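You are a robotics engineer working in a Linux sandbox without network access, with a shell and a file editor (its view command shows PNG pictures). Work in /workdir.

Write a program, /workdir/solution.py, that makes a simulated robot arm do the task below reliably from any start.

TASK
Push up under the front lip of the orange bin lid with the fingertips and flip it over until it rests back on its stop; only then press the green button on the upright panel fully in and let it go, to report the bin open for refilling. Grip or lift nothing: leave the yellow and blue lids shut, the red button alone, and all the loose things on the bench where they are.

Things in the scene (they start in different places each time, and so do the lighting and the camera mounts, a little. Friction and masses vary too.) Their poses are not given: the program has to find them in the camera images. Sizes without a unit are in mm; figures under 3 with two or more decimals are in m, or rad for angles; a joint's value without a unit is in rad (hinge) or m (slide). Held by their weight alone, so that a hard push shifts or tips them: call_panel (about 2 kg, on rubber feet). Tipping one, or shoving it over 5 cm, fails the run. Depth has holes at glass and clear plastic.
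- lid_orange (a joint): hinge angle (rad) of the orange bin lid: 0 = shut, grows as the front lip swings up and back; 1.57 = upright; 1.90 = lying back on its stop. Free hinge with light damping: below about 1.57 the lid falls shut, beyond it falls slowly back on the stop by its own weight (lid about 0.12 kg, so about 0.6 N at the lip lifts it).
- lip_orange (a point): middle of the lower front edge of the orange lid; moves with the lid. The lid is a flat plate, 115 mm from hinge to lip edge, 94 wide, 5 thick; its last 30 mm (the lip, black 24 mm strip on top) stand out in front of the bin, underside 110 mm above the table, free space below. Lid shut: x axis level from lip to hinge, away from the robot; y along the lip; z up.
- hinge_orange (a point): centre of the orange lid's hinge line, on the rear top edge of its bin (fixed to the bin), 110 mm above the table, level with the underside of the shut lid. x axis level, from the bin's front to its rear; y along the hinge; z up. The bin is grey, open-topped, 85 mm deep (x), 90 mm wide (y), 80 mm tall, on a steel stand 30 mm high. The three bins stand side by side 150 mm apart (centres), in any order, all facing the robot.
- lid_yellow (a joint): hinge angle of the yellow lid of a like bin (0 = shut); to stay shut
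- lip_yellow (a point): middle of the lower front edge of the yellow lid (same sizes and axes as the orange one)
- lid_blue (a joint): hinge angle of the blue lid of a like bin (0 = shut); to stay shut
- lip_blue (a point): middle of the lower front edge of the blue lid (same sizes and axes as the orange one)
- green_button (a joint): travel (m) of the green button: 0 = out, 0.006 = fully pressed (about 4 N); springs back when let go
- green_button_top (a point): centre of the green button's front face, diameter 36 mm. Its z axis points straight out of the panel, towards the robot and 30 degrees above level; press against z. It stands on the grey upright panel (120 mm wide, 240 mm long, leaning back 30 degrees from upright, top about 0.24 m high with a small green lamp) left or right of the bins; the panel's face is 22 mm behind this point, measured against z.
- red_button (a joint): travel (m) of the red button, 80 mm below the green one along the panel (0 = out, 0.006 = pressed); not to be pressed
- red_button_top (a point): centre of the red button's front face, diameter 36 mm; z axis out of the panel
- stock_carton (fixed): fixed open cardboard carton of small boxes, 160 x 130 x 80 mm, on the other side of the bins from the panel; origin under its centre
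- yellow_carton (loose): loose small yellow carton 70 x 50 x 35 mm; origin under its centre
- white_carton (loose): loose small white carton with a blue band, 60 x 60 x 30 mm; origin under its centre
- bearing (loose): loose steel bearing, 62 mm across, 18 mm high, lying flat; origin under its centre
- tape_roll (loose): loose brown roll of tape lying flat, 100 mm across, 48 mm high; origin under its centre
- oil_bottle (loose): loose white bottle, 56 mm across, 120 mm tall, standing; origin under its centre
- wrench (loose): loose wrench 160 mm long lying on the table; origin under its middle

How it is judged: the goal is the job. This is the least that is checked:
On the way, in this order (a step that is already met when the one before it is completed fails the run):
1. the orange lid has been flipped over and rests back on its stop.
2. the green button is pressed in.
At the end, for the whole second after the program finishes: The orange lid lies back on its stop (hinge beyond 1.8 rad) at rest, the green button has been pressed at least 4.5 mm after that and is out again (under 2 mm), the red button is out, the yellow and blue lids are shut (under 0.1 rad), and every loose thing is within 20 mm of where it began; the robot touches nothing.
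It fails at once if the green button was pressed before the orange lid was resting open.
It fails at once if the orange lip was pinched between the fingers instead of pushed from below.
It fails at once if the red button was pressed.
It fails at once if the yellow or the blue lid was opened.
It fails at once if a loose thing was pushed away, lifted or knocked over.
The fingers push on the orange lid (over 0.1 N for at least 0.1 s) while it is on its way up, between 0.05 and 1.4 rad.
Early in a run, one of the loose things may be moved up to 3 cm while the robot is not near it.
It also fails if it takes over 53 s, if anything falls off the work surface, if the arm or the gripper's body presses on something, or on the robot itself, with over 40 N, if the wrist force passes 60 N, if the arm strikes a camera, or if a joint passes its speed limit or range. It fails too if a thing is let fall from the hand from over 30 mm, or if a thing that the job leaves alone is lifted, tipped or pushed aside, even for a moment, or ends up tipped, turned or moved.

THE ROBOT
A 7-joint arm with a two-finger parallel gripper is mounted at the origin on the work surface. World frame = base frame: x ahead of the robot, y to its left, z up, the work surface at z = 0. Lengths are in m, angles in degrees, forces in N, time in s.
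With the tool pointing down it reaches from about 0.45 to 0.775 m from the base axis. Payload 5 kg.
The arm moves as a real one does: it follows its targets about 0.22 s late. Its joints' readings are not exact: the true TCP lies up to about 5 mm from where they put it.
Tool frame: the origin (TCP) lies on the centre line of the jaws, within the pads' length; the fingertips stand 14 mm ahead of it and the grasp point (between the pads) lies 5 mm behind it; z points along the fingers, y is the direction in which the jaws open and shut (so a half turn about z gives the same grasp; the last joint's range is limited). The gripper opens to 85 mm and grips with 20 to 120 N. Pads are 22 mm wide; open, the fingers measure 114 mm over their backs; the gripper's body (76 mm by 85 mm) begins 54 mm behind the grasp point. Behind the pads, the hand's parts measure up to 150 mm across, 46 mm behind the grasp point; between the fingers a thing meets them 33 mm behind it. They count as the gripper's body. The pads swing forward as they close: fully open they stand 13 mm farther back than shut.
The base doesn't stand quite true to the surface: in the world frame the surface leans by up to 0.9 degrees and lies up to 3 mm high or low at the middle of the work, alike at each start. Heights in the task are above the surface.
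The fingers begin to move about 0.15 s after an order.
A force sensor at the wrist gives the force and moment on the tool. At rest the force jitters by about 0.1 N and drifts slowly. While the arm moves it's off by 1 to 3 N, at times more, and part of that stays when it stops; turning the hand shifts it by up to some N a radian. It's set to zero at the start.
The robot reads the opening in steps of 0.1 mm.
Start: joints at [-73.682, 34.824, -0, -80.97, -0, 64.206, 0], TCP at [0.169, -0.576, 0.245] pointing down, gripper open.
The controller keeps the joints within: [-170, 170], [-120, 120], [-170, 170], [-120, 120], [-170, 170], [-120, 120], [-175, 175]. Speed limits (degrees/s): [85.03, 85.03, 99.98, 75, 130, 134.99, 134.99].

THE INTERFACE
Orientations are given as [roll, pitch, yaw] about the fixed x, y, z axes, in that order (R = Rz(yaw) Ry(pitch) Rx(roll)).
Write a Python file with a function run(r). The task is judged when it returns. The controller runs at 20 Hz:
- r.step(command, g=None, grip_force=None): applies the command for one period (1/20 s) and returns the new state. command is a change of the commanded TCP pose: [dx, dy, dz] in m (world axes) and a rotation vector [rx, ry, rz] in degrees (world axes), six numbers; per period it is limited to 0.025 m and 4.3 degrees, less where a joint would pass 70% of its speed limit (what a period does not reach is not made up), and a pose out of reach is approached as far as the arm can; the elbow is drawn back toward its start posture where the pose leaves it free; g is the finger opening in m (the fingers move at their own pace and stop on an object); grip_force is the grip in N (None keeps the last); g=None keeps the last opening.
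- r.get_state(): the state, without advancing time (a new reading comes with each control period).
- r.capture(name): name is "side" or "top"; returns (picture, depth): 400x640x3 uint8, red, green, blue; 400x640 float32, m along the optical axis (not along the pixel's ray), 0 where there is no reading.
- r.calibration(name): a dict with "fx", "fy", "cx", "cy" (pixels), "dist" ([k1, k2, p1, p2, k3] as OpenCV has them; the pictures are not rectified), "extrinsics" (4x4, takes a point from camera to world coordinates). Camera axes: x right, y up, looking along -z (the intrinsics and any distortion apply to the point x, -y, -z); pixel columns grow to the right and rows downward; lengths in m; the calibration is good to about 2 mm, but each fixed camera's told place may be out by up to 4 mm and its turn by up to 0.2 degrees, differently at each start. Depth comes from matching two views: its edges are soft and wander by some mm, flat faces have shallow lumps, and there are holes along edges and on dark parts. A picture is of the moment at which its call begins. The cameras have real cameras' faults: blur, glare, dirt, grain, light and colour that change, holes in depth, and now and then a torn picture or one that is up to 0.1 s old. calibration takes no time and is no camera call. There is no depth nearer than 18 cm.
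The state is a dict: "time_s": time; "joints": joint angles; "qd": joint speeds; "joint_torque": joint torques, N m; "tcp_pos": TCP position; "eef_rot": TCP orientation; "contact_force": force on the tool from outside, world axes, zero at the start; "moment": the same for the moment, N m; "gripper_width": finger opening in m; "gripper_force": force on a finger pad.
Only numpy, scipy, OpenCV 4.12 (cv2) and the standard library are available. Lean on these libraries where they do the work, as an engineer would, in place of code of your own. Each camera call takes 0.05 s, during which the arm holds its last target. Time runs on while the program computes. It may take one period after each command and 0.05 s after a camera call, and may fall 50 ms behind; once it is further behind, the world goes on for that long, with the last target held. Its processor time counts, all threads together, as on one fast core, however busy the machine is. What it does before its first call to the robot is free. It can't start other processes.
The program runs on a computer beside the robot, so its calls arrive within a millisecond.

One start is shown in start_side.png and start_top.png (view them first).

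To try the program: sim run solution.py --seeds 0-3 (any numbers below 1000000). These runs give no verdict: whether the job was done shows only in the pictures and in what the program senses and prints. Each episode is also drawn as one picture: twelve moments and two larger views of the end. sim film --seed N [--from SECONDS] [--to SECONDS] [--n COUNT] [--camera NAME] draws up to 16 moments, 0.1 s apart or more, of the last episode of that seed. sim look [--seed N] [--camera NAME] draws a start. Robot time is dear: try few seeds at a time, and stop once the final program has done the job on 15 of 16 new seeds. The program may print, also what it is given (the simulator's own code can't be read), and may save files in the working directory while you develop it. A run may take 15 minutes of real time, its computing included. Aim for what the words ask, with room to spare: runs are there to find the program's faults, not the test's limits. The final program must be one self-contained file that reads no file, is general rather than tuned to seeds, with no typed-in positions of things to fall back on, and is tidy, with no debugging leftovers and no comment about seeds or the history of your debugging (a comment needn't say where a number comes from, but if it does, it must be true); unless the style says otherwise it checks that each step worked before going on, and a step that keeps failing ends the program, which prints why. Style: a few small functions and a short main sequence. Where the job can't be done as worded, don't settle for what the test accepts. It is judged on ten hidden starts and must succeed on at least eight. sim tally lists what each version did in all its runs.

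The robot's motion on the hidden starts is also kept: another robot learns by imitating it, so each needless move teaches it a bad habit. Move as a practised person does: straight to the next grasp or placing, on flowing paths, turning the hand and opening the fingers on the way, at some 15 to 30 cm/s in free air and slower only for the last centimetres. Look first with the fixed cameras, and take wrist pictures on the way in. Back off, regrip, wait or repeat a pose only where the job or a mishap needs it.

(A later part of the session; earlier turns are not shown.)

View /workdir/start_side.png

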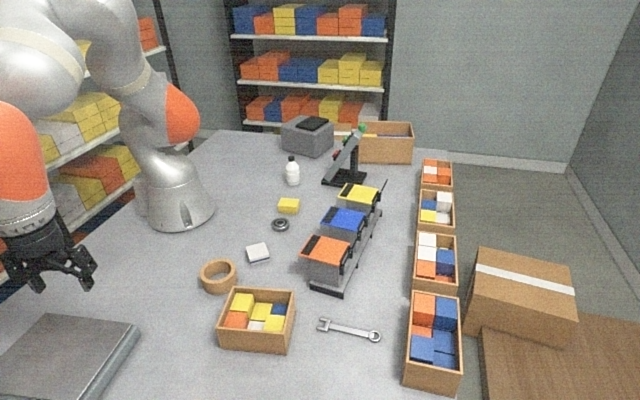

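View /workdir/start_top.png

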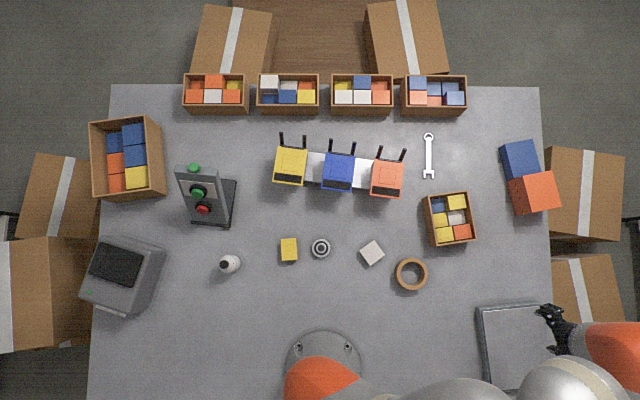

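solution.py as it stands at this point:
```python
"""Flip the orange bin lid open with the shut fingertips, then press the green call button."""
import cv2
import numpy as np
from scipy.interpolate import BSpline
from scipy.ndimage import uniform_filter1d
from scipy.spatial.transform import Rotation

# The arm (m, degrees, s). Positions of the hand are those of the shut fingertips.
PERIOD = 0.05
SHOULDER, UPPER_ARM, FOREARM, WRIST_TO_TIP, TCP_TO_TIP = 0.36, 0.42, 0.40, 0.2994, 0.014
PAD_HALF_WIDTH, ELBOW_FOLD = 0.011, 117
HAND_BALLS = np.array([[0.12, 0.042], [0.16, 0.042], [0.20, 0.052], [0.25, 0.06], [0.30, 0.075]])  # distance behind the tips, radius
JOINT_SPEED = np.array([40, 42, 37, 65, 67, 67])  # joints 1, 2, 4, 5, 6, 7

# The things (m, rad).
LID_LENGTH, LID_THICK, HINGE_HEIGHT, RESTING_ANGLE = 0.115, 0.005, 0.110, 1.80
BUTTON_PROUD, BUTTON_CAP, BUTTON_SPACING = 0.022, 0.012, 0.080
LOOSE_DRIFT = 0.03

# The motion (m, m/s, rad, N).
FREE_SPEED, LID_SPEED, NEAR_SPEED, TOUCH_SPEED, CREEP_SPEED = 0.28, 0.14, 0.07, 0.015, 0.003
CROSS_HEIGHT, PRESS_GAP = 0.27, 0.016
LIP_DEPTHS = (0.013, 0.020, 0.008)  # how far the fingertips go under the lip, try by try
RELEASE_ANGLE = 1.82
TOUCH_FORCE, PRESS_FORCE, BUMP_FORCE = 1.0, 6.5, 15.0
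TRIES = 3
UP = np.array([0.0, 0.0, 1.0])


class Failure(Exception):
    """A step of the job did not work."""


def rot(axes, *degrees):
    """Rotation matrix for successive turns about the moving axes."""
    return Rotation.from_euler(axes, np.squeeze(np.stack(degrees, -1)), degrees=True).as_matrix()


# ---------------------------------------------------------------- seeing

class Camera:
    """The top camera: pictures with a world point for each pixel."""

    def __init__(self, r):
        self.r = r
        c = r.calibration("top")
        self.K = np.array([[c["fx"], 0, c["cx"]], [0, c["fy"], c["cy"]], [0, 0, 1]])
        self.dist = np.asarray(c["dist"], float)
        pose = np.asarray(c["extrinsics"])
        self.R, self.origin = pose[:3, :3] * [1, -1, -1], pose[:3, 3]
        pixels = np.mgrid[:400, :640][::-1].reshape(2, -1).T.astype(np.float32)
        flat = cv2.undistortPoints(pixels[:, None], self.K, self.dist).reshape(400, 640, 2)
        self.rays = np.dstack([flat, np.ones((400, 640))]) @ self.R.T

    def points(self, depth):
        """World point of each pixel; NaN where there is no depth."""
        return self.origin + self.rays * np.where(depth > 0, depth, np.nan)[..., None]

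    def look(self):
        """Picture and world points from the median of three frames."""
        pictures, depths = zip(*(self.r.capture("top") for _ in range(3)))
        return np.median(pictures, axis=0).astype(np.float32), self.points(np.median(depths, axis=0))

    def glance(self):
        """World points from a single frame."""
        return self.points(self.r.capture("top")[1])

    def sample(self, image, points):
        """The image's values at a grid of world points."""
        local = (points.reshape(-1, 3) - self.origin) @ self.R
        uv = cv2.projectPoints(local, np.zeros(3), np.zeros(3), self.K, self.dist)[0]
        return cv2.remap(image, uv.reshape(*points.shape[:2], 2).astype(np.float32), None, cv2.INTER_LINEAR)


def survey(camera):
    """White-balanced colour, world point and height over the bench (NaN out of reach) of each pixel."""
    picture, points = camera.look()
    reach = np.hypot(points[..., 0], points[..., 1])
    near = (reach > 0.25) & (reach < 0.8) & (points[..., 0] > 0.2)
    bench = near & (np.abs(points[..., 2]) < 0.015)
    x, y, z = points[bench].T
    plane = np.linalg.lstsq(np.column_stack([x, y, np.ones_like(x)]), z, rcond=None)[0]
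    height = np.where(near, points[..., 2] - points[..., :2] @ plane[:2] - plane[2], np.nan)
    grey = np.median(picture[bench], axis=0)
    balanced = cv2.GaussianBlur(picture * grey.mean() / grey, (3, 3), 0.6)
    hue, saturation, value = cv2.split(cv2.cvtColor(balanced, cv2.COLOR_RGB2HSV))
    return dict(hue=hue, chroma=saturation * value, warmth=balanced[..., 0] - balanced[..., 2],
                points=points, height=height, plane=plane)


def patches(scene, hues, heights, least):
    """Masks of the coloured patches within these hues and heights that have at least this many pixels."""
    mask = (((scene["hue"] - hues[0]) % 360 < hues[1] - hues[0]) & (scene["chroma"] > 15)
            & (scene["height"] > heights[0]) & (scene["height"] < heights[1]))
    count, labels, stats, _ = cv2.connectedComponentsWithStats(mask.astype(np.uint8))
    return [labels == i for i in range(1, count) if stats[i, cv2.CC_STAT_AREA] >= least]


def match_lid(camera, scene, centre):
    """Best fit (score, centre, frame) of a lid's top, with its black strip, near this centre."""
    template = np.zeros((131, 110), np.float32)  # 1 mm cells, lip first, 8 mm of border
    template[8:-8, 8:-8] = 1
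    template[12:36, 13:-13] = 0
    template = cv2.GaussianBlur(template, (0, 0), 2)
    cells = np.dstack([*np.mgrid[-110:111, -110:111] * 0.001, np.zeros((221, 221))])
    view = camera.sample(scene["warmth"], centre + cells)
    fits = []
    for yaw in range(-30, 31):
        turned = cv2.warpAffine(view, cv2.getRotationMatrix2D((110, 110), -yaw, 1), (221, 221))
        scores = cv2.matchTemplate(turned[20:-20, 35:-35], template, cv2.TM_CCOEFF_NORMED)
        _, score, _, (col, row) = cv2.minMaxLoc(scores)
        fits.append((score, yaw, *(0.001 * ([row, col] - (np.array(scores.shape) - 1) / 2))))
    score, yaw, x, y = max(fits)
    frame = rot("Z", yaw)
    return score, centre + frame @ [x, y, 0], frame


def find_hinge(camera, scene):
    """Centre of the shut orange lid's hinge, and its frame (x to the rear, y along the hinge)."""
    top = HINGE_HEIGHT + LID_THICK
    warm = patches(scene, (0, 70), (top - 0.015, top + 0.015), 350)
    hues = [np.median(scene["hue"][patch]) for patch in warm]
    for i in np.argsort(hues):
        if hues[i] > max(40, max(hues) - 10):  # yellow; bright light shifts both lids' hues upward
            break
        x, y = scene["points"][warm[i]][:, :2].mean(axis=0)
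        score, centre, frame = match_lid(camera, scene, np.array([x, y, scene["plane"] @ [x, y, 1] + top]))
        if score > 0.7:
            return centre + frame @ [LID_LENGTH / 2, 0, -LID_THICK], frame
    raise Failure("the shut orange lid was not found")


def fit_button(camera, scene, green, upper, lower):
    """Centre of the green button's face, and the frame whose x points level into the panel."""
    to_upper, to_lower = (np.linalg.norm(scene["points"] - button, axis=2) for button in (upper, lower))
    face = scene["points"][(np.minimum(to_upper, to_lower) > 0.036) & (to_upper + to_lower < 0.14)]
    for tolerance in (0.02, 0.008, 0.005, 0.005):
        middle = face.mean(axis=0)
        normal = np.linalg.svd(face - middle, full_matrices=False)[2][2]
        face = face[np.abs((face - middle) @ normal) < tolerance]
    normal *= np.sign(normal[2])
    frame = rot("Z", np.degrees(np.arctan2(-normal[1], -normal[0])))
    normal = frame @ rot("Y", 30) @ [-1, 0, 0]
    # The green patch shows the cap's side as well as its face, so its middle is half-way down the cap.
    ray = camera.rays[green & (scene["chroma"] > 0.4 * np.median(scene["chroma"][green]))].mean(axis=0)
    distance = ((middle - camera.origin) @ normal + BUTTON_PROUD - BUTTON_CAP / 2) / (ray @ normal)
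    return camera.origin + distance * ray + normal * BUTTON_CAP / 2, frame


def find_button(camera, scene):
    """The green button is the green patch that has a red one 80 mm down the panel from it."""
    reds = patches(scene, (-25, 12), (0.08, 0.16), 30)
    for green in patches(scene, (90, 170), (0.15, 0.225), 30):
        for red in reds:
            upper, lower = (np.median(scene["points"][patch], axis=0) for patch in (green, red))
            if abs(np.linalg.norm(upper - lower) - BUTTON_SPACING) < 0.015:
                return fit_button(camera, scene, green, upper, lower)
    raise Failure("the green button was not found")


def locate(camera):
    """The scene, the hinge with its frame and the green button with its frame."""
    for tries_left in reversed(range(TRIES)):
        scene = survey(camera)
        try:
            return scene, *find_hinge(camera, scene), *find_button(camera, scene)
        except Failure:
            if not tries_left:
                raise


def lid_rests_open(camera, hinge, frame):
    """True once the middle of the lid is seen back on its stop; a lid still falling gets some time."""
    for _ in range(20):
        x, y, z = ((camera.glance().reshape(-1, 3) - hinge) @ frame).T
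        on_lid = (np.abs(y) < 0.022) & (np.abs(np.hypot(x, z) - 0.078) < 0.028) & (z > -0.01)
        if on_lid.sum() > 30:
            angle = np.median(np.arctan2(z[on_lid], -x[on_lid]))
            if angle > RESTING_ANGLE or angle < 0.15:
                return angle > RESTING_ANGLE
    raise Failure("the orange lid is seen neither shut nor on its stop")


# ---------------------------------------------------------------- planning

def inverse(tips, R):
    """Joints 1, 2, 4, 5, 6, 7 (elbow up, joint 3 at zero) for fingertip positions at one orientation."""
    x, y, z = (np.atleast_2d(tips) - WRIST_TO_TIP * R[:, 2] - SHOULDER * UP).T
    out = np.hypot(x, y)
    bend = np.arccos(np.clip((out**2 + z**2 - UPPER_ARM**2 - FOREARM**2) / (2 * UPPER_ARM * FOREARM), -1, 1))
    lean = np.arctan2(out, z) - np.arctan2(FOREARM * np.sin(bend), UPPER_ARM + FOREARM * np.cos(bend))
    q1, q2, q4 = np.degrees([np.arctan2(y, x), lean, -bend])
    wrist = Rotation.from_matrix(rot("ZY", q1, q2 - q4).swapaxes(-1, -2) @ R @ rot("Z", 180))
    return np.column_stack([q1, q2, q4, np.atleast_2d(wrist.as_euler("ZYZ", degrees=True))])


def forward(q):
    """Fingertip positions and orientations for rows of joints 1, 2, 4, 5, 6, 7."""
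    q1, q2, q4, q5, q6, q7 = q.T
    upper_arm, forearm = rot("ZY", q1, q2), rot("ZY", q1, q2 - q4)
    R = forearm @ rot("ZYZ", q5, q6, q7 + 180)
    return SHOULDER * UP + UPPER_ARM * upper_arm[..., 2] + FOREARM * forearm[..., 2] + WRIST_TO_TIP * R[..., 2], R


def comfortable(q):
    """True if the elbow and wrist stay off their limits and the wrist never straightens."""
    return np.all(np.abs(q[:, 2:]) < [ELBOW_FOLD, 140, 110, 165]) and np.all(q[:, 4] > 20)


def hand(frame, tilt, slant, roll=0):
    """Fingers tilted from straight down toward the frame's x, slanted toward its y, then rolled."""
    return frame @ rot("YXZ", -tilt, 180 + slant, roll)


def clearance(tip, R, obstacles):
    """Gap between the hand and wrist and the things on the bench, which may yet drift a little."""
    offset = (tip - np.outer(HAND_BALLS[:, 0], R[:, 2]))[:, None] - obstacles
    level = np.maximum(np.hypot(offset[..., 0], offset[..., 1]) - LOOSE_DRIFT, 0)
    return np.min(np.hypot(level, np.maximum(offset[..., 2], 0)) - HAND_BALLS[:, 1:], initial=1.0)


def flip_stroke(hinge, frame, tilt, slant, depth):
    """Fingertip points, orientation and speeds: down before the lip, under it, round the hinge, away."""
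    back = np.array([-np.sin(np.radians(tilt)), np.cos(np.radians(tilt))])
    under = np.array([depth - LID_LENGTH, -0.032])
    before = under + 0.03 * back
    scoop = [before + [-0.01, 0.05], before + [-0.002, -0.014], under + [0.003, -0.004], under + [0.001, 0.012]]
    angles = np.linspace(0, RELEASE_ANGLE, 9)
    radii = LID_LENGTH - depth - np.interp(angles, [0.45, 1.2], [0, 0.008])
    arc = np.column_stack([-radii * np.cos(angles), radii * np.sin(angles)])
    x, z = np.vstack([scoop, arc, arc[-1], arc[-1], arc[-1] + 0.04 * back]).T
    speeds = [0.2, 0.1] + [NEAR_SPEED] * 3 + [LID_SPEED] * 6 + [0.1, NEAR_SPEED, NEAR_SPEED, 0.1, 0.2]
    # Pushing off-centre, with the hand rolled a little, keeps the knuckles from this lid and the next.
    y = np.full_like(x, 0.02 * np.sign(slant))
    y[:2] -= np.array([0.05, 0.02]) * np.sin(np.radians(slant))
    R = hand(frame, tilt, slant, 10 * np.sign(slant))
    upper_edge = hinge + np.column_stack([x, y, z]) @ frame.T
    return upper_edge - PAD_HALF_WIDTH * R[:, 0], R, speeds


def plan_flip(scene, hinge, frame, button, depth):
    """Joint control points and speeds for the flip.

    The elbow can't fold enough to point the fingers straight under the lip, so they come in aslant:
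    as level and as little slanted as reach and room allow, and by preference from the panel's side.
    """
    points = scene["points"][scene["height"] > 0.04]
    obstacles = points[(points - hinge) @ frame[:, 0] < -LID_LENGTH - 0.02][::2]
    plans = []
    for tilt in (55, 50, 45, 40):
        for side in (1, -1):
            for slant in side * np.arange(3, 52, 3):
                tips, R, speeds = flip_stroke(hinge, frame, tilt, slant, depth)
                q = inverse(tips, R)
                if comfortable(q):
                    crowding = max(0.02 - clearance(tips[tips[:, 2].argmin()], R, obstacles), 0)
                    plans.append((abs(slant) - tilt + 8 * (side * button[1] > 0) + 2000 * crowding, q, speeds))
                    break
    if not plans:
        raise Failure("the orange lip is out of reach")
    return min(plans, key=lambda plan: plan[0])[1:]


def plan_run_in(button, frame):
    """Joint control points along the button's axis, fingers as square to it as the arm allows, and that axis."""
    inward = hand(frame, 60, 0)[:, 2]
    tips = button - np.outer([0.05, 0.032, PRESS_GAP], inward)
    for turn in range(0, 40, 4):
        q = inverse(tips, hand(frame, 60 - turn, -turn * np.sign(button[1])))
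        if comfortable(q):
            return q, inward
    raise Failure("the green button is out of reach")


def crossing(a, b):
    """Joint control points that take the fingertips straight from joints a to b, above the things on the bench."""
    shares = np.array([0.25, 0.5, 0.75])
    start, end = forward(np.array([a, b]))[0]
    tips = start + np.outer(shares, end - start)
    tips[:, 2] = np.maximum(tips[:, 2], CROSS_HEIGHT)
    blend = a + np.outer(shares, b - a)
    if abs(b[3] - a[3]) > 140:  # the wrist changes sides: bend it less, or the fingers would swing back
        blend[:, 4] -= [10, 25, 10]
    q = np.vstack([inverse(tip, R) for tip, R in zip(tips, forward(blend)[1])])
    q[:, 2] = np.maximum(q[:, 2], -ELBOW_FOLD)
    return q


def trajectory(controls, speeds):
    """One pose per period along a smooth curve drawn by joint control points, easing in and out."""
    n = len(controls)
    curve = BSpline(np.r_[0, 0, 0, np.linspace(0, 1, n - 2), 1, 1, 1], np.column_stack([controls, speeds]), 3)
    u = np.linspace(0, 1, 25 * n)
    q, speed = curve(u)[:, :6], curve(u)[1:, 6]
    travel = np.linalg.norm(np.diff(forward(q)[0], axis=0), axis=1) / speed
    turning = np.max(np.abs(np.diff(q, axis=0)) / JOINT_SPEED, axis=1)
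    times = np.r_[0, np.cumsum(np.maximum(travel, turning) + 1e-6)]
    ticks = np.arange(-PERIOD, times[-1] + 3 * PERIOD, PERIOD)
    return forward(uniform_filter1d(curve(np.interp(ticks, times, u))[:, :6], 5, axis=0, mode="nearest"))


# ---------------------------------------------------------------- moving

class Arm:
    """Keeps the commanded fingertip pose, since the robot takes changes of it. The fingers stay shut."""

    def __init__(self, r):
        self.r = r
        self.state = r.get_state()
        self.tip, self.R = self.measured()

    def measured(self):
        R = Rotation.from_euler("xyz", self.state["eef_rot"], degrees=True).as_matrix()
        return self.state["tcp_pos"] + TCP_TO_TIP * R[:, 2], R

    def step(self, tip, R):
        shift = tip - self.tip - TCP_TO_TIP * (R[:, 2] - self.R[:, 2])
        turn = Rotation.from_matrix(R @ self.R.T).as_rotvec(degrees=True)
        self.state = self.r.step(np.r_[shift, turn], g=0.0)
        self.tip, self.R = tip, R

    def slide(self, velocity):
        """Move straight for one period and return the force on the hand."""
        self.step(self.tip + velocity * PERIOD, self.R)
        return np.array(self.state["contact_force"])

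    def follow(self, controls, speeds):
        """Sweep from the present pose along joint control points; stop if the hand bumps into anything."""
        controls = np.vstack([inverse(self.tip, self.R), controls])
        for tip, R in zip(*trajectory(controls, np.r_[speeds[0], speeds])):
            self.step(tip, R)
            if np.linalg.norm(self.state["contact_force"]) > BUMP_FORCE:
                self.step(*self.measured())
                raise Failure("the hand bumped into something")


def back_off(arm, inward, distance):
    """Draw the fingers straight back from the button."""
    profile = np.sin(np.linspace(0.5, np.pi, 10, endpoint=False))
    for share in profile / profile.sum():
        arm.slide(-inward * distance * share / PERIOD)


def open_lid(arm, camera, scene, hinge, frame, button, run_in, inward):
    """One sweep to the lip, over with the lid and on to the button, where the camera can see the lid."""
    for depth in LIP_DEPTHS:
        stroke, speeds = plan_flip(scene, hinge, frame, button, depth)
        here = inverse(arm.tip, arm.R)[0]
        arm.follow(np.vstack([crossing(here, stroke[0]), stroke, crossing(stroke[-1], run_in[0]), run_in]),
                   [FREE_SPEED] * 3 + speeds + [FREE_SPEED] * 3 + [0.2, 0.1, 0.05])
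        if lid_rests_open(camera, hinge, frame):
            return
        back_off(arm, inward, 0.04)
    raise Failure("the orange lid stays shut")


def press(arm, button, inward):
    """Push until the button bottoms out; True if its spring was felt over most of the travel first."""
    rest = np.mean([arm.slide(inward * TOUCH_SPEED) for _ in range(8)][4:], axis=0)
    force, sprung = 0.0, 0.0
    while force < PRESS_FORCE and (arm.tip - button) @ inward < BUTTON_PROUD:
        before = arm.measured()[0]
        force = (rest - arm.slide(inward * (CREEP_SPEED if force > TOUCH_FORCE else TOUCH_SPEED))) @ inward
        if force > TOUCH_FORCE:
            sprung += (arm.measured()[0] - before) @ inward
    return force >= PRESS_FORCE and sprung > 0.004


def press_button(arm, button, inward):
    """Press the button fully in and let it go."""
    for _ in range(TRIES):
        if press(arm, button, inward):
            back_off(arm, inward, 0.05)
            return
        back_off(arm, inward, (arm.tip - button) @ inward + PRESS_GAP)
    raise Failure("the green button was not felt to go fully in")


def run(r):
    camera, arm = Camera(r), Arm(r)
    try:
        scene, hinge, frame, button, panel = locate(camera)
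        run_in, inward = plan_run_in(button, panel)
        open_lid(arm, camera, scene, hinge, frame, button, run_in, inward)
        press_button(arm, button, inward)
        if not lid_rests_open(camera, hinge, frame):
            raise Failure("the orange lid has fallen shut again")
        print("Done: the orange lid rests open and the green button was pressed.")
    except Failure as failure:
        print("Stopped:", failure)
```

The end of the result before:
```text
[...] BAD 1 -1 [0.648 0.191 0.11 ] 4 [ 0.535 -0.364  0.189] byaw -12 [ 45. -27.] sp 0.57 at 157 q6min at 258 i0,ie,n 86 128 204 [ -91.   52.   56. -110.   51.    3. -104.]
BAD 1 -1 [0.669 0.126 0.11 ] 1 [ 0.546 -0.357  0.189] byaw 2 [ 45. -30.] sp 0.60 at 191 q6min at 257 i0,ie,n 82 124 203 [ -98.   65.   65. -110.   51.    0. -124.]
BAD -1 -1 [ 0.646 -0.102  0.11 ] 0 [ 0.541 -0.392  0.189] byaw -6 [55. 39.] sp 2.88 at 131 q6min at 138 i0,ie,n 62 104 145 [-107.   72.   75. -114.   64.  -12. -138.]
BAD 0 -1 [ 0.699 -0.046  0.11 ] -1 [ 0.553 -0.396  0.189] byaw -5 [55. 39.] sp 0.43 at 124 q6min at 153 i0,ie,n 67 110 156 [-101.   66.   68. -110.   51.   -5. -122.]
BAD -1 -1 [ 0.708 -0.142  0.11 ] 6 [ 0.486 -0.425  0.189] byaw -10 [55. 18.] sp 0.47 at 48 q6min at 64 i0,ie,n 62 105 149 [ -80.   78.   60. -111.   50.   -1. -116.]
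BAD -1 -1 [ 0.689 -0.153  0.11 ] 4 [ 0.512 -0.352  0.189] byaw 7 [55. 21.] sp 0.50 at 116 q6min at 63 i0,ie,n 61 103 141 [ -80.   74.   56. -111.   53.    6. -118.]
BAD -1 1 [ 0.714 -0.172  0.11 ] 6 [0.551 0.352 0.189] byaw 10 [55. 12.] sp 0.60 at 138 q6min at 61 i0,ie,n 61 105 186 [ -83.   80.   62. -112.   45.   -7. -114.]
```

```bash
cd /workdir; python3 - <<'E'
s=open('solution.py').read()
a=s.index('def plan_run_in'); b=s.index('def crossing')
s=s[:a]+'''def plan_run_in(button, frame):
    """Joint control points that bring the fingertips' upper edge in along the button's axis, and that axis.

    The fingers point 20 degrees below the axis; square to it they could line up with the forearm.
    """
    inward, R = hand(frame, 60, 0)[:, 2], hand(frame, 40, 0)
    q = inverse(button - PAD_HALF_WIDTH * R[:, 0] - np.outer([0.05, 0.032, PRESS_GAP], inward), R)
    if not comfortable(q):
        raise Failure("the green button is out of reach")
    return q, inward


'''+s[b:]
s=s.replace("np.all(q[:, 4] > 20)","np.all(q[:, 4] > 44)")
open('solution.py','w').write(s)
E
python3 mc.py 300 | grep -E "BAD|reach|^[a-z]|^ ?\[+ +[0-9]\.[0-9]{1,2} +[0-9]"
```

```text
d [ 0.709  0.5   -0.497] y [ 0.304 -0.853 -0.425] x [ 0.636 -0.15   0.757]
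d [ 0.709 -0.5   -0.497] y [-0.304 -0.853  0.425] x [0.636 0.15  0.757]
the green button is out of reach [0.696 0.133 0.11 ] -7.393261629427829 [0.539 0.372 0.189]
the green button is out of reach [0.695 0.152 0.11 ] -5.67813463476303 [ 0.494 -0.411  0.189]
the green button is out of reach [0.691 0.011 0.11 ] -1.0769557817459763 [0.491 0.375 0.189]
the green button is out of reach [0.619 0.188 0.11 ] 7.094255466814381 [0.481 0.351 0.189]
the green button is out of reach [ 0.684 -0.003  0.11 ] -9.429010864823379 [ 0.506 -0.38   0.189]
the green button is out of reach [0.633 0.197 0.11 ] 10.169750688124594 [ 0.481 -0.352  0.189]
the green button is out of reach [ 0.667 -0.177  0.11 ] 6.498054983319342 [0.515 0.362 0.189]
the green button is out of reach [0.641 0.11  0.11 ] 8.587965722237282 [ 0.514 -0.418  0.189]
the green button is out of reach [0.702 0.142 0.11 ] -1.4203161429465752 [0.476 0.407 0.189]
the green button is out of reach [0.615 0.155 0.11 ] 9.449253301993757 [0.548 0.387 0.189]
the green button is out of reach [0.681 0.198 0.11 ] 4.765372342109911 [0.485 0.36  0.189]
the green button is out of reach [0.701 0.188 0.11 ] -7.175780114280197 [ 0.519 -0.382  0.189]
the green button is out of reach [ 0.698 -0.009  0.11 ] 1.4542852847469518 [0.51  0.365 0.189]
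the green button is out of reach [ 0.64  -0.051  0.11 ] 3.2123317576091868 [0.544 0.36  0.189]
the green button is out of reach [0.666 0.187 0.11 ] 5.9975597084295735 [ 0.539 -0.388  0.189]
the green button is out of reach [ 0.63  -0.138  0.11 ] -6.669011475268416 [ 0.538 -0.397  0.189]
the green button is out of reach [0.659 0.132 0.11 ] -8.541548063333027 [ 0.554 -0.369  0.189]
the green button is out of reach [ 0.657 -0.022  0.11 ] -3.259974758743163 [0.506 0.357 0.189]
the green button is out of reach [ 0.639 -0.156  0.11 ] -6.349526580102476 [0.548 0.4   0.189]
the green button is out of reach [ 0.629 -0.167  0.11 ] -9.34144774872435 [0.531 0.365 0.189]
the green button is out of reach [ 0.643 -0.16   0.11 ] -2.838140539761188 [0.512 0.421 0.189]
the green button is out of reach [ 0.673 -0.032  0.11 ] 7.119504817075871 [ 0.486 -0.423  0.189]
the green button is out of reach [ 0.612 -0.184  0.11 ] -6.020672948525748 [0.476 0.395 0.189]
the green button is out of reach [0.644 0.145 0.11 ] 1.0797586596888795 [ 0.544 -0.423  0.189]
the green button is out of reach [0.703 0.177 0.11 ] -10.915940732418548 [ 0.548 -0.35   0.189]
the green button is out of reach [0.685 0.037 0.11 ] -1.0694918288222048 [0.496 0.352 0.189]
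the green button is out of reach [ 0.665 -0.013  0.11 ] 7.916645606027593 [0.535 0.405 0.189]
the green button is out of reach [0.691 0.135 0.11 ] 0.371978939362835 [0.518 0.357 0.189]
the green button is out of reach [ 0.659 -0.151  0.11 ] 7.772816817378683 [0.54  0.425 0.189]
the green button is out of reach [0.657 0.007 0.11 ] -4.48448506804348 [ 0.514 -0.398  0.189]
the green button is out of reach [0.672 0.105 0.11 ] -0.3841723159631947 [ 0.543 -0.417  0.189]
the green button is out of reach [0.654 0.143 0.11 ] 4.534380890896598 [0.476 0.363 0.189]
the green button is out of reach [ 0.683 -0.046  0.11 ] 3.9767381320925868 [ 0.548 -0.379  0.189]
the green button is out of reach [0.707 0.107 0.11 ] -9.30717235298505 [0.509 0.389 0.189]
the green button is out of reach [0.664 0.027 0.11 ] 10.212654137875322 [0.545 0.395 0.189]
the green button is out of reach [0.676 0.048 0.11 ] 7.120390970365804 [0.494 0.395 0.189]
the green button is out of reach [ 0.662 -0.196  0.11 ] 6.382811658524453 [0.543 0.401 0.189]
the green button is out of reach [ 0.693 -0.196  0.11 ] 1.378556426567279 [ 0.489 -0.38   0.189]
the green button is out of reach [0.674 0.188 0.11 ] -1.4098025576298667 [ 0.498 -0.354  0.189]
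the green button is out of reach [ 0.642 -0.197  0.11 ] 1.1600723686280752 [0.488 0.358 0.189]
the green button is out of reach [0.627 0.188 0.11 ] 1.3904879080443013 [ 0.508 -0.361  0.189]
the green button is out of reach [0.671 0.042 0.11 ] 0.41108194041374446 [0.507 0.371 0.189]
the green button is out of reach [0.631 0.116 0.11 ] -1.295337341495129 [ 0.503 -0.405  0.189]
the green button is out of reach [0.67 0.15 0.11] -8.584828187075646 [ 0.496 -0.416  0.189]
the green button is out of reach [0.633 0.03  0.11 ] 9.72267088920886 [ 0.495 -0.42   0.189]
the green button is out of reach [ 0.681 -0.026  0.11 ] 0.41718716828252767 [ 0.547 -0.398  0.189]
the green button is out of reach [ 0.65  -0.017  0.11 ] -0.6977612022887758 [0.514 0.426 0.189]
the green button is out of reach [0.611 0.108 0.11 ] 5.892453643467995 [ 0.549 -0.376  0.189]
the green button is out of reach [0.636 0.033 0.11 ] -8.888120253245564 [ 0.48  -0.398  0.189]
the green button is out of reach [0.69  0.027 0.11 ] -2.2619779390084727 [ 0.482 -0.364  0.189]
the green button is out of reach [ 0.665 -0.162  0.11 ] -0.676701452821332 [0.534 0.405 0.189]
the green button is out of reach [ 0.628 -0.119  0.11 ] 0.8633515815442916 [ 0.484 -0.394  0.189]
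the green button is out of reach [0.665 0.012 0.11 ] -7.370525545347354 [ 0.529 -0.417  0.189]
the green button is out of reach [0.641 0.051 0.11 ] 4.465113075406869 [ 0.545 -0.386  0.189]
the green button is out of reach [0.632 0.194 0.11 ] 6.701254134393878 [ 0.497 -0.402  0.189]
the green button is out of reach [ 0.681 -0.205  0.11 ] -2.8812692994849805 [0.503 0.399 0.189]
the green button is out of reach [ 0.662 -0.114  0.11 ] -6.11121517490597 [ 0.548 -0.364  0.189]
the green button is out of reach [ 0.677 -0.02   0.11 ] -2.7692084653678517 [0.53  0.413 0.189]
the green button is out of reach [0.691 0.017 0.11 ] 1.0108334970435564 [0.478 0.39  0.189]
the green button is out of reach [ 0.612 -0.17   0.11 ] -7.403717090662631 [0.498 0.406 0.189]
the green button is out of reach [0.663 0.099 0.11 ] -6.677649603461247 [0.511 0.403 0.189]
the green button is out of reach [0.725 0.101 0.11 ] -10.106310576540093 [ 0.493 -0.361  0.189]
the green button is out of reach [ 0.667 -0.167  0.11 ] -10.708535618362694 [0.557 0.408 0.189]
the green button is out of reach [ 0.698 -0.145  0.11 ] 4.3702154551200145 [0.506 0.365 0.189]
the green button is out of reach [0.671 0.01  0.11 ] -10.84086915124247 [ 0.525 -0.411  0.189]
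the green button is out of reach [ 0.678 -0.168  0.11 ] -6.469982587519611 [0.484 0.43  0.189]
the green button is out of reach [0.643 0.052 0.11 ] -10.401856909561138 [ 0.487 -0.396  0.189]
the green button is out of reach [ 0.666 -0.14   0.11 ] 5.724887440907214 [0.487 0.357 0.189]
the green button is out of reach [0.653 0.042 0.11 ] 0.37099738916336733 [ 0.531 -0.395  0.189]
the green button is out of reach [ 0.617 -0.199  0.11 ] -5.773106900559258 [ 0.482 -0.362  0.189]
the green button is out of reach [0.627 0.054 0.11 ] -10.903004940906252 [ 0.478 -0.4    0.189]
the green button is out of reach [ 0.655 -0.014  0.11 ] 9.61362383421428 [0.495 0.364 0.189]
the green button is out of reach [ 0.636 -0.154  0.11 ] 0.5238706330549121 [0.535 0.38  0.189]
the green button is out of reach [0.698 0.041 0.11 ] -7.9151494755507645 [0.516 0.353 0.189]
the green button is out of reach [ 0.686 -0.018  0.11 ] -10.212827694032526 [0.552 0.37  0.189]
the green button is out of reach [ 0.678 -0.103  0.11 ] -0.4250896953803256 [0.557 0.385 0.189]
the green button is out of reach [0.646 0.193 0.11 ] 8.863385413838582 [ 0.541 -0.43   0.189]
the green button is out of reach [ 0.69  -0.024  0.11 ] 8.678799895629766 [ 0.518 -0.428  0.189]
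the green button is out of reach [ 0.674 -0.014  0.11 ] 9.84012289363492 [0.488 0.43  0.189]
the green button is out of reach [ 0.662 -0.102  0.11 ] 4.672599245007227 [ 0.502 -0.352  0.189]
the green button is out of reach [0.631 0.095 0.11 ] 1.6585904463411723 [ 0.512 -0.393  0.189]
the green button is out of reach [0.725 0.139 0.11 ] -9.83431412657537 [0.499 0.361 0.189]
the green button is out of reach [ 0.632 -0.037  0.11 ] 10.7731699166387 [0.529 0.426 0.189]
the green button is out of reach [ 0.665 -0.156  0.11 ] -0.6438439156500309 [ 0.502 -0.423  0.189]
the green button is out of reach [ 0.693 -0.141  0.11 ] 2.6054850358894246 [ 0.557 -0.374  0.189]
the green button is out of reach [ 0.624 -0.161  0.11 ] -9.454454698355333 [0.53  0.382 0.189]
the green button is out of reach [ 0.652 -0.194  0.11 ] 10.157500695701387 [0.494 0.403 0.189]
the green button is out of reach [0.714 0.111 0.11 ] -9.959005311431163 [0.556 0.36  0.189]
the green button is out of reach [0.644 0.045 0.11 ] -3.602761757034294 [ 0.558 -0.362  0.189]
the green button is out of reach [ 0.627 -0.031  0.11 ] 0.2864204263083483 [ 0.551 -0.387  0.189]
the green button is out of reach [0.676 0.012 0.11 ] 9.325457110917114 [ 0.513 -0.376  0.189]
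the green button is out of reach [0.631 0.052 0.11 ] -5.22902212660841 [0.504 0.417 0.189]
the green button is out of reach [0.663 0.188 0.11 ] -7.796858518511009 [0.503 0.425 0.189]
the green button is out of reach [ 0.678 -0.033  0.11 ] 10.666321688673698 [0.551 0.393 0.189]
the green button is out of reach [ 0.633 -0.121  0.11 ] 2.929158419752401 [0.547 0.415 0.189]
the green button is out of reach [ 0.647 -0.006  0.11 ] 3.051800821560102 [ 0.509 -0.395  0.189]
the green button is out of reach [ 0.648 -0.192  0.11 ] 4.705329275851353 [ 0.51  -0.37   0.189]
the green button is out of reach [ 0.677 -0.191  0.11 ] -6.313776601681051 [ 0.552 -0.412  0.189]
the green button is out of reach [ 0.64  -0.004  0.11 ] 2.06150464194382 [ 0.536 -0.365  0.189]
the green button is out of reach [ 0.648 -0.049  0.11 ] 8.490492513612057 [0.524 0.354 0.189]
the green button is out of reach [0.67  0.045 0.11 ] 10.661529486292348 [ 0.498 -0.408  0.189]
the green button is out of reach [ 0.62  -0.151  0.11 ] -10.810003398363374 [ 0.52  -0.352  0.189]
the green button is out of reach [ 0.681 -0.17   0.11 ] 2.3332792694297613 [0.488 0.364 0.189]
the green button is out of reach [ 0.676 -0.106  0.11 ] 5.891369666275445 [ 0.517 -0.364  0.189]
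the green button is out of reach [ 0.619 -0.156  0.11 ] -2.6112264582324336 [ 0.56  -0.396  0.189]
the green button is out of reach [ 0.696 -0.147  0.11 ] -0.20469384479838304 [ 0.54  -0.412  0.189]
the green button is out of reach [0.651 0.044 0.11 ] -1.5329874973539397 [ 0.557 -0.364  0.189]
the green button is out of reach [0.681 0.131 0.11 ] -2.7964143862814232 [0.5   0.397 0.189]
the green button is out of reach [ 0.688 -0.163  0.11 ] -2.656941539048736 [0.531 0.372 0.189]
the green button is out of reach [ 0.656 -0.015  0.11 ] -4.504867959632886 [0.53  0.397 0.189]
the green button is out of reach [0.707 0.13  0.11 ] -7.291898948840817 [ 0.477 -0.362  0.189]
the green button is out of reach [0.672 0.049 0.11 ] 5.7585638903307625 [0.511 0.359 0.189]
the green button is out of reach [0.664 0.101 0.11 ] -5.515992073538206 [0.499 0.404 0.189]
the green button is out of reach [ 0.684 -0.03   0.11 ] -8.346724390710772 [ 0.524 -0.355  0.189]
the green button is out of reach [ 0.627 -0.196  0.11 ] -1.8636419407292202 [0.475 0.409 0.189]
the green button is out of reach [0.699 0.094 0.11 ] -10.507829228040467 [ 0.502 -0.356  0.189]
the green button is out of reach [ 0.633 -0.001  0.11 ] 10.497730387792245 [ 0.509 -0.389  0.189]
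the green button is out of reach [ 0.61  -0.168  0.11 ] -6.94537573645362 [ 0.49  -0.402  0.189]
the green button is out of reach [0.674 0.112 0.11 ] -6.418203172683248 [ 0.503 -0.399  0.189]
the green button is out of reach [ 0.647 -0.022  0.11 ] 5.355868351716651 [ 0.5   -0.365  0.189]
the green button is out of reach [ 0.696 -0.107  0.11 ] 9.704202805114381 [ 0.478 -0.417  0.189]
the green button is out of reach [0.635 0.054 0.11 ] -1.4692703949402848 [0.483 0.418 0.189]
the green button is out of reach [ 0.662 -0.     0.11 ] -2.297052514230222 [0.517 0.374 0.189]
the green button is out of reach [ 0.614 -0.182  0.11 ] -5.18551516621823 [0.498 0.377 0.189]
the green button is out of reach [ 0.674 -0.18   0.11 ] -5.401424021639885 [0.538 0.428 0.189]
the green button is out of reach [ 0.678 -0.156  0.11 ] 7.526081662364319 [ 0.493 -0.407  0.189]
the green button is out of reach [0.711 0.173 0.11 ] -8.237735529959078 [0.508 0.355 0.189]
the green button is out of reach [0.657 0.12  0.11 ] 4.233093553215419 [0.484 0.4   0.189]
the green button is out of reach [ 0.639 -0.038  0.11 ] 4.940819473217363 [0.531 0.358 0.189]
the green button is out of reach [ 0.623 -0.185  0.11 ] -10.815496667696301 [ 0.552 -0.407  0.189]
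the green button is out of reach [ 0.679 -0.05   0.11 ] 0.9221492057280773 [ 0.502 -0.387  0.189]
the green button is out of reach [ 0.66  -0.174  0.11 ] 1.4545595033517422 [0.485 0.41  0.189]
the green button is out of reach [0.666 0.098 0.11 ] -6.075676394304587 [0.523 0.357 0.189]
the green button is out of reach [ 0.646 -0.046  0.11 ] 9.193934320317247 [0.551 0.379 0.189]
the green button is out of reach [ 0.688 -0.196  0.11 ] -2.0062226297403924 [0.483 0.41  0.189]
the green button is out of reach [ 0.663 -0.05   0.11 ] 5.454452337822072 [ 0.499 -0.418  0.189]
the green button is out of reach [ 0.648 -0.033  0.11 ] -3.7351827193800986 [ 0.489 -0.396  0.189]
the green button is out of reach [0.66  0.016 0.11 ] -10.215674054776056 [ 0.489 -0.388  0.189]
the green button is out of reach [0.609 0.162 0.11 ] 10.885759657875766 [ 0.511 -0.41   0.189]
the green button is out of reach [0.632 0.104 0.11 ] 8.18685096766227 [ 0.491 -0.41   0.189]
the green button is out of reach [ 0.653 -0.145  0.11 ] 10.254029551858775 [ 0.497 -0.421  0.189]
the green button is out of reach [ 0.688 -0.041  0.11 ] -9.846342771700987 [ 0.531 -0.367  0.189]
the green button is out of reach [ 0.69 -0.04  0.11] -2.6558542782299455 [ 0.516 -0.386  0.189]
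the green button is out of reach [ 0.679 -0.102  0.11 ] 7.736500230608712 [0.482 0.425 0.189]
the green button is out of reach [0.642 0.017 0.11 ] 0.4672351669839703 [ 0.56  -0.359  0.189]
the green button is out of reach [0.642 0.103 0.11 ] 7.9279472613542055 [0.513 0.357 0.189]
the green button is out of reach [ 0.666 -0.128  0.11 ] -1.4436863916344898 [0.522 0.385 0.189]
the green button is out of reach [0.725 0.153 0.11 ] -10.206670297525779 [ 0.531 -0.358  0.189]
the green button is out of reach [ 0.689 -0.012  0.11 ] 7.0426516730725055 [0.487 0.404 0.189]
the green button is out of reach [ 0.628 -0.022  0.11 ] -10.333550535294538 [ 0.533 -0.387  0.189]
the green button is out of reach [ 0.671 -0.106  0.11 ] -1.8791322887097746 [0.508 0.396 0.189]
the green button is out of reach [ 0.686 -0.187  0.11 ] -0.9946358289216164 [0.541 0.402 0.189]
the green button is out of reach [ 0.686 -0.144  0.11 ] -2.1571119767175766 [ 0.549 -0.375  0.189]
the green button is out of reach [ 0.649 -0.098  0.11 ] -4.613300805681541 [ 0.507 -0.394  0.189]
the green button is out of reach [0.659 0.022 0.11 ] 9.672617086679313 [0.489 0.43  0.189]
the green button is out of reach [0.649 0.155 0.11 ] -6.787625981326768 [ 0.511 -0.411  0.189]
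the green button is out of reach [ 0.629 -0.145  0.11 ] -4.220120708225563 [ 0.505 -0.381  0.189]
the green button is out of reach [0.66  0.143 0.11 ] 0.01104375542261593 [ 0.533 -0.36   0.189]
the green button is out of reach [0.702 0.11  0.11 ] -3.1098926054744247 [0.509 0.365 0.189]
the green button is out of reach [ 0.668 -0.146  0.11 ] 5.795137200296061 [ 0.489 -0.416  0.189]
the green button is out of reach [ 0.66  -0.178  0.11 ] -10.719855336919569 [ 0.551 -0.366  0.189]
the green button is out of reach [ 0.683 -0.095  0.11 ] 5.943041325854015 [0.511 0.374 0.189]
the green button is out of reach [ 0.702 -0.136  0.11 ] 9.911367341367026 [ 0.559 -0.369  0.189]
the green button is out of reach [0.688 0.102 0.11 ] -1.1672879137632588 [0.544 0.379 0.189]
the green button is out of reach [ 0.634 -0.2    0.11 ] 3.4755365671474934 [0.492 0.368 0.189]
the green button is out of reach [0.643 0.128 0.11 ] 8.322755268551024 [ 0.523 -0.381  0.189]
the green button is out of reach [0.635 0.187 0.11 ] 3.913462588877655 [0.52  0.381 0.189]
the green button is out of reach [0.654 0.096 0.11 ] 8.199979943772561 [ 0.553 -0.357  0.189]
the green button is out of reach [ 0.663 -0.158  0.11 ] 6.15329002965807 [ 0.55  -0.425  0.189]
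the green button is out of reach [ 0.716 -0.123  0.11 ] 10.930461430761035 [ 0.552 -0.417  0.189]
the green button is out of reach [ 0.655 -0.013  0.11 ] -4.421666300072938 [0.551 0.384 0.189]
the green button is out of reach [ 0.664 -0.011  0.11 ] 2.3816414993245854 [ 0.527 -0.424  0.189]
the green button is out of reach [0.652 0.113 0.11 ] 4.643204133133816 [ 0.478 -0.354  0.189]
the green button is out of reach [ 0.656 -0.19   0.11 ] -2.160788489429626 [0.501 0.411 0.189]
the green button is out of reach [0.671 0.012 0.11 ] 6.962437007501379 [0.493 0.397 0.189]
the green button is out of reach [0.629 0.168 0.11 ] 0.5190952684074386 [0.499 0.387 0.189]
the green button is out of reach [ 0.652 -0.054  0.11 ] -3.583862901394429 [0.548 0.384 0.189]
the green button is out of reach [0.692 0.162 0.11 ] -3.002560561527117 [0.487 0.414 0.189]
the green button is out of reach [0.604 0.188 0.11 ] 9.436135244649456 [ 0.551 -0.375  0.189]
the green button is out of reach [ 0.683 -0.039  0.11 ] 3.227916131809849 [ 0.495 -0.362  0.189]
the green button is out of reach [0.686 0.127 0.11 ] 2.5942583663642687 [ 0.506 -0.42   0.189]
the green button is out of reach [0.65  0.104 0.11 ] 5.377809387960639 [0.486 0.426 0.189]
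the green button is out of reach [0.707 0.1   0.11 ] -7.980800693025763 [ 0.482 -0.364  0.189]
the green button is out of reach [0.615 0.121 0.11 ] 5.75993343131471 [0.521 0.406 0.189]
the green button is out of reach [ 0.66  -0.198  0.11 ] -1.9718750072492988 [ 0.52  -0.368  0.189]
the green button is out of reach [ 0.667 -0.194  0.11 ] 9.400905288710277 [0.529 0.38  0.189]
the green button is out of reach [0.659 0.2   0.11 ] -4.900136187326481 [ 0.544 -0.362  0.189]
the green button is out of reach [ 0.654 -0.033  0.11 ] 3.8002158009953853 [0.506 0.36  0.189]
the green button is out of reach [ 0.681 -0.203  0.11 ] 4.1957648700871 [ 0.522 -0.411  0.189]
the green button is out of reach [ 0.634 -0.111  0.11 ] -9.104038140925516 [ 0.502 -0.428  0.189]
the green button is out of reach [ 0.665 -0.13   0.11 ] -0.41119121449050766 [ 0.478 -0.377  0.189]
the green button is out of reach [ 0.664 -0.143  0.11 ] 4.888694963875052 [0.548 0.394 0.189]
the green button is out of reach [ 0.655 -0.135  0.11 ] -3.4934739457629007 [ 0.521 -0.388  0.189]
BAD -1 1 [ 0.703 -0.154  0.11 ] 4 [0.49  0.402 0.189] byaw -12 [55. 21.] sp 0.56 at 138 q6min at 64 i0,ie,n 61 104 180 [ -79.   75.   57. -110.   51.    5. -115.]
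the green button is out of reach [ 0.694 -0.001  0.11 ] -7.936026874983446 [0.549 0.378 0.189]
the green button is out of reach [0.698 0.137 0.11 ] -5.4255111595039285 [ 0.499 -0.363  0.189]
the green button is out of reach [ 0.643 -0.142  0.11 ] 2.3027393526497857 [ 0.539 -0.389  0.189]
the green button is out of reach [ 0.664 -0.102  0.11 ] -4.993087896137432 [ 0.525 -0.393  0.189]
the green button is out of reach [ 0.66  -0.114  0.11 ] -4.44283736493353 [ 0.532 -0.359  0.189]
the green button is out of reach [ 0.655 -0.185  0.11 ] -2.2271464609552005 [0.496 0.398 0.189]
the green button is out of reach [0.655 0.146 0.11 ] -7.5030471996003065 [ 0.488 -0.421  0.189]
the green button is out of reach [ 0.655 -0.029  0.11 ] -5.329037468772992 [ 0.522 -0.355  0.189]
the green button is out of reach [0.671 0.003 0.11 ] -5.755868407771091 [0.551 0.388 0.189]
the green button is out of reach [ 0.671 -0.106  0.11 ] -0.6381762888965294 [0.534 0.366 0.189]
the green button is out of reach [0.666 0.184 0.11 ] -4.105256847270146 [ 0.488 -0.384  0.189]
the green button is out of reach [0.648 0.191 0.11 ] 4.488888326765263 [ 0.535 -0.364  0.189]
the green button is out of reach [0.669 0.126 0.11 ] 0.8787848740941868 [ 0.546 -0.357  0.189]
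the green button is out of reach [0.628 0.131 0.11 ] 4.740131577879977 [ 0.504 -0.417  0.189]
the green button is out of reach [ 0.646 -0.102  0.11 ] -0.12180746081298288 [ 0.541 -0.392  0.189]
the green button is out of reach [ 0.651 -0.201  0.11 ] 8.330033942107605 [ 0.503 -0.371  0.189]
the green button is out of reach [ 0.661 -0.144  0.11 ] -3.0988378828839416 [0.532 0.416 0.189]
the green button is out of reach [0.641 0.016 0.11 ] -4.934223095642419 [0.541 0.374 0.189]
the green button is out of reach [ 0.699 -0.046  0.11 ] -1.1126018765483554 [ 0.553 -0.396  0.189]
the green button is out of reach [ 0.708 -0.142  0.11 ] 5.5018542354920825 [ 0.486 -0.425  0.189]
the green button is out of reach [ 0.648 -0.053  0.11 ] -2.050458246542293 [0.523 0.411 0.189]
the green button is out of reach [ 0.689 -0.153  0.11 ] 4.228898796761072 [ 0.512 -0.352  0.189]
the green button is out of reach [ 0.679 -0.02   0.11 ] -0.10712411054069548 [ 0.508 -0.412  0.189]
the green button is out of reach [0.677 0.004 0.11 ] 9.463751639242165 [0.508 0.387 0.189]
the green button is out of reach [ 0.714 -0.172  0.11 ] 6.187954843571816 [0.551 0.352 0.189]
the green button is out of reach [0.692 0.138 0.11 ] 1.7210763197744665 [ 0.506 -0.39   0.189]
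the green button is out of reach [ 0.666 -0.032  0.11 ] -6.8585783118735595 [0.558 0.386 0.189]
the green button is out of reach [0.691 0.023 0.11 ] -0.004079375458946544 [ 0.548 -0.37   0.189]
the green button is out of reach [0.679 0.147 0.11 ] 0.766640787596188 [0.488 0.417 0.189]
the green button is out of reach [ 0.672 -0.151  0.11 ] 6.246881242088076 [0.548 0.381 0.189]
the green button is out of reach [ 0.697 -0.113  0.11 ] 3.7144333021637603 [ 0.493 -0.364  0.189]
the green button is out of reach [ 0.648 -0.159  0.11 ] 2.38115388637884 [0.549 0.378 0.189]
the green button is out of reach [0.697 0.022 0.11 ] -7.95501990003755 [ 0.557 -0.358  0.189]
the green button is out of reach [ 0.641 -0.179  0.11 ] -9.053770520010904 [0.515 0.418 0.189]
the green button is out of reach [ 0.634 -0.2    0.11 ] -7.561050421263276 [ 0.527 -0.366  0.189]
the green button is out of reach [ 0.676 -0.166  0.11 ] -6.83877402180053 [0.529 0.394 0.189]
the green button is out of reach [ 0.65  -0.102  0.11 ] 5.496418042815186 [ 0.541 -0.381  0.189]
the green button is out of reach [0.647 0.182 0.11 ] 2.3545405963099295 [ 0.509 -0.384  0.189]
the green button is out of reach [0.652 0.2   0.11 ] 2.3905257093039545 [ 0.541 -0.352  0.189]
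the green button is out of reach [ 0.655 -0.153  0.11 ] 6.489348550278287 [ 0.541 -0.404  0.189]
the green button is out of reach [ 0.643 -0.136  0.11 ] -1.704862304619203 [0.515 0.368 0.189]
the green button is out of reach [ 0.679 -0.132  0.11 ] 5.107232412757281 [ 0.512 -0.367  0.189]
the green button is out of reach [0.706 0.156 0.11 ] -3.0020044321468005 [ 0.546 -0.373  0.189]
the green button is out of reach [ 0.628 -0.004  0.11 ] 8.686001877869359 [ 0.501 -0.365  0.189]
the green button is out of reach [ 0.669 -0.118  0.11 ] 0.5482899852613379 [0.548 0.36  0.189]
the green button is out of reach [0.646 0.163 0.11 ] 5.117642265338727 [0.535 0.412 0.189]
the green button is out of reach [ 0.66  -0.041  0.11 ] -2.4415595941406156 [0.494 0.363 0.189]
the green button is out of reach [0.675 0.195 0.11 ] -5.144250515625954 [0.54  0.357 0.189]
the green button is out of reach [0.653 0.014 0.11 ] 7.62651242740581 [ 0.509 -0.39   0.189]
the green button is out of reach [0.682 0.012 0.11 ] -5.704669141127119 [ 0.524 -0.386  0.189]
the green button is out of reach [ 0.632 -0.039  0.11 ] -8.685129572913198 [0.502 0.417 0.189]
the green button is out of reach [0.672 0.137 0.11 ] -8.511292448989929 [ 0.495 -0.407  0.189]
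the green button is out of reach [ 0.612 -0.196  0.11 ] -5.504769591369682 [0.495 0.401 0.189]
the green button is out of reach [0.709 0.174 0.11 ] -6.8289466660185605 [0.505 0.373 0.189]
the green button is out of reach [0.677 0.118 0.11 ] -8.32051300498413 [ 0.497 -0.36   0.189]
the green button is out of reach [0.68  0.166 0.11 ] 1.9828569328913712 [ 0.519 -0.354  0.189]
the green button is out of reach [ 0.671 -0.157  0.11 ] -1.920285128366931 [ 0.519 -0.427  0.189]
the green button is out of reach [0.663 0.007 0.11 ] -2.6351492466325226 [0.544 0.383 0.189]
the green button is out of reach [0.64  0.114 0.11 ] 3.8066011194832843 [0.49  0.379 0.189]
the green button is out of reach [ 0.659 -0.018  0.11 ] 0.6564123972485465 [0.51  0.416 0.189]
the green button is out of reach [0.647 0.204 0.11 ] -1.5229477209504125 [ 0.531 -0.411  0.189]
the green button is out of reach [0.634 0.201 0.11 ] 4.0340354884904475 [ 0.522 -0.39   0.189]
the green button is out of reach [0.725 0.105 0.11 ] -10.484810625286316 [ 0.534 -0.414  0.189]
the green button is out of reach [0.667 0.052 0.11 ] 4.749571021783559 [ 0.536 -0.366  0.189]
the green button is out of reach [ 0.655 -0.204  0.11 ] -3.075927266218126 [0.553 0.371 0.189]
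the green button is out of reach [ 0.669 -0.14   0.11 ] 1.5950022850189587 [ 0.483 -0.375  0.189]
neigh [0.015 0.017 0.023 0.071 0.074 0.078]
panel [0.024 0.025 0.03  0.038 0.038 0.038]
red [0.046 0.046 0.046 0.046 0.046 0.046]
green [0.026 0.027 0.029 0.037 0.044 0.045]
bottle [0.028 0.028 0.032 0.118 0.358 0.431]
open [0.047 0.048 0.049 0.059 0.069 0.072]
own [0.007 0.007 0.01  0.013 0.014 0.015]
lowz [0.058 0.058 0.059 0.06  0.063 0.066]
len [1.206 1.224 1.305 1.529 1.732 1.808]
maxz [0.266 0.266 0.267 0.27  0.27  0.27 ]
tilt [40.004 40.005 45.005 54.984 54.993 54.995]
slant [-41.996 -39.599 -38.994  14.999  41.993  50.994]
vcross [0.087 0.088 0.135 0.247 0.265 0.268]
vstart [0.193 0.194 0.195 0.199 0.205 0.207]
q6min [33.499 35.434 40.845 45.457 47.945 49.834]
q5 [ 84.252  85.596  87.831  96.07  102.293 104.828]
q7 [112.316 112.329 121.551 133.56  137.726 141.333]
cpu [0.022 0.023 0.024 0.03  0.05  0.069]
[[  0.17   0.21   0.08   0.24   0.17   0.09   0.26   4.86  73.29  47.43  14.32 107.96  47.99  67.45 102.43   0.46]
 [  0.21   0.22   0.1    0.26   0.19   0.1    0.28   7.77  73.31  49.15  14.93 112.25  53.97  68.43 111.92   0.47]
 [  0.47   0.34   0.2    0.28   0.25   0.24   0.37  32.6   77.97  68.22  44.94 114.7   62.63  71.66 119.2    0.52]
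 [  0.57   0.39   0.28   0.32   0.33   0.33   0.5   40.74  87.47  75.28  55.79 116.67  98.21  75.81 135.24   0.64]
 [  0.57   0.41   0.3    0.34   0.35   0.33   0.52  42.76  88.01  77.09  57.46 116.76 100.52  79.08 140.14   0.64]]
```

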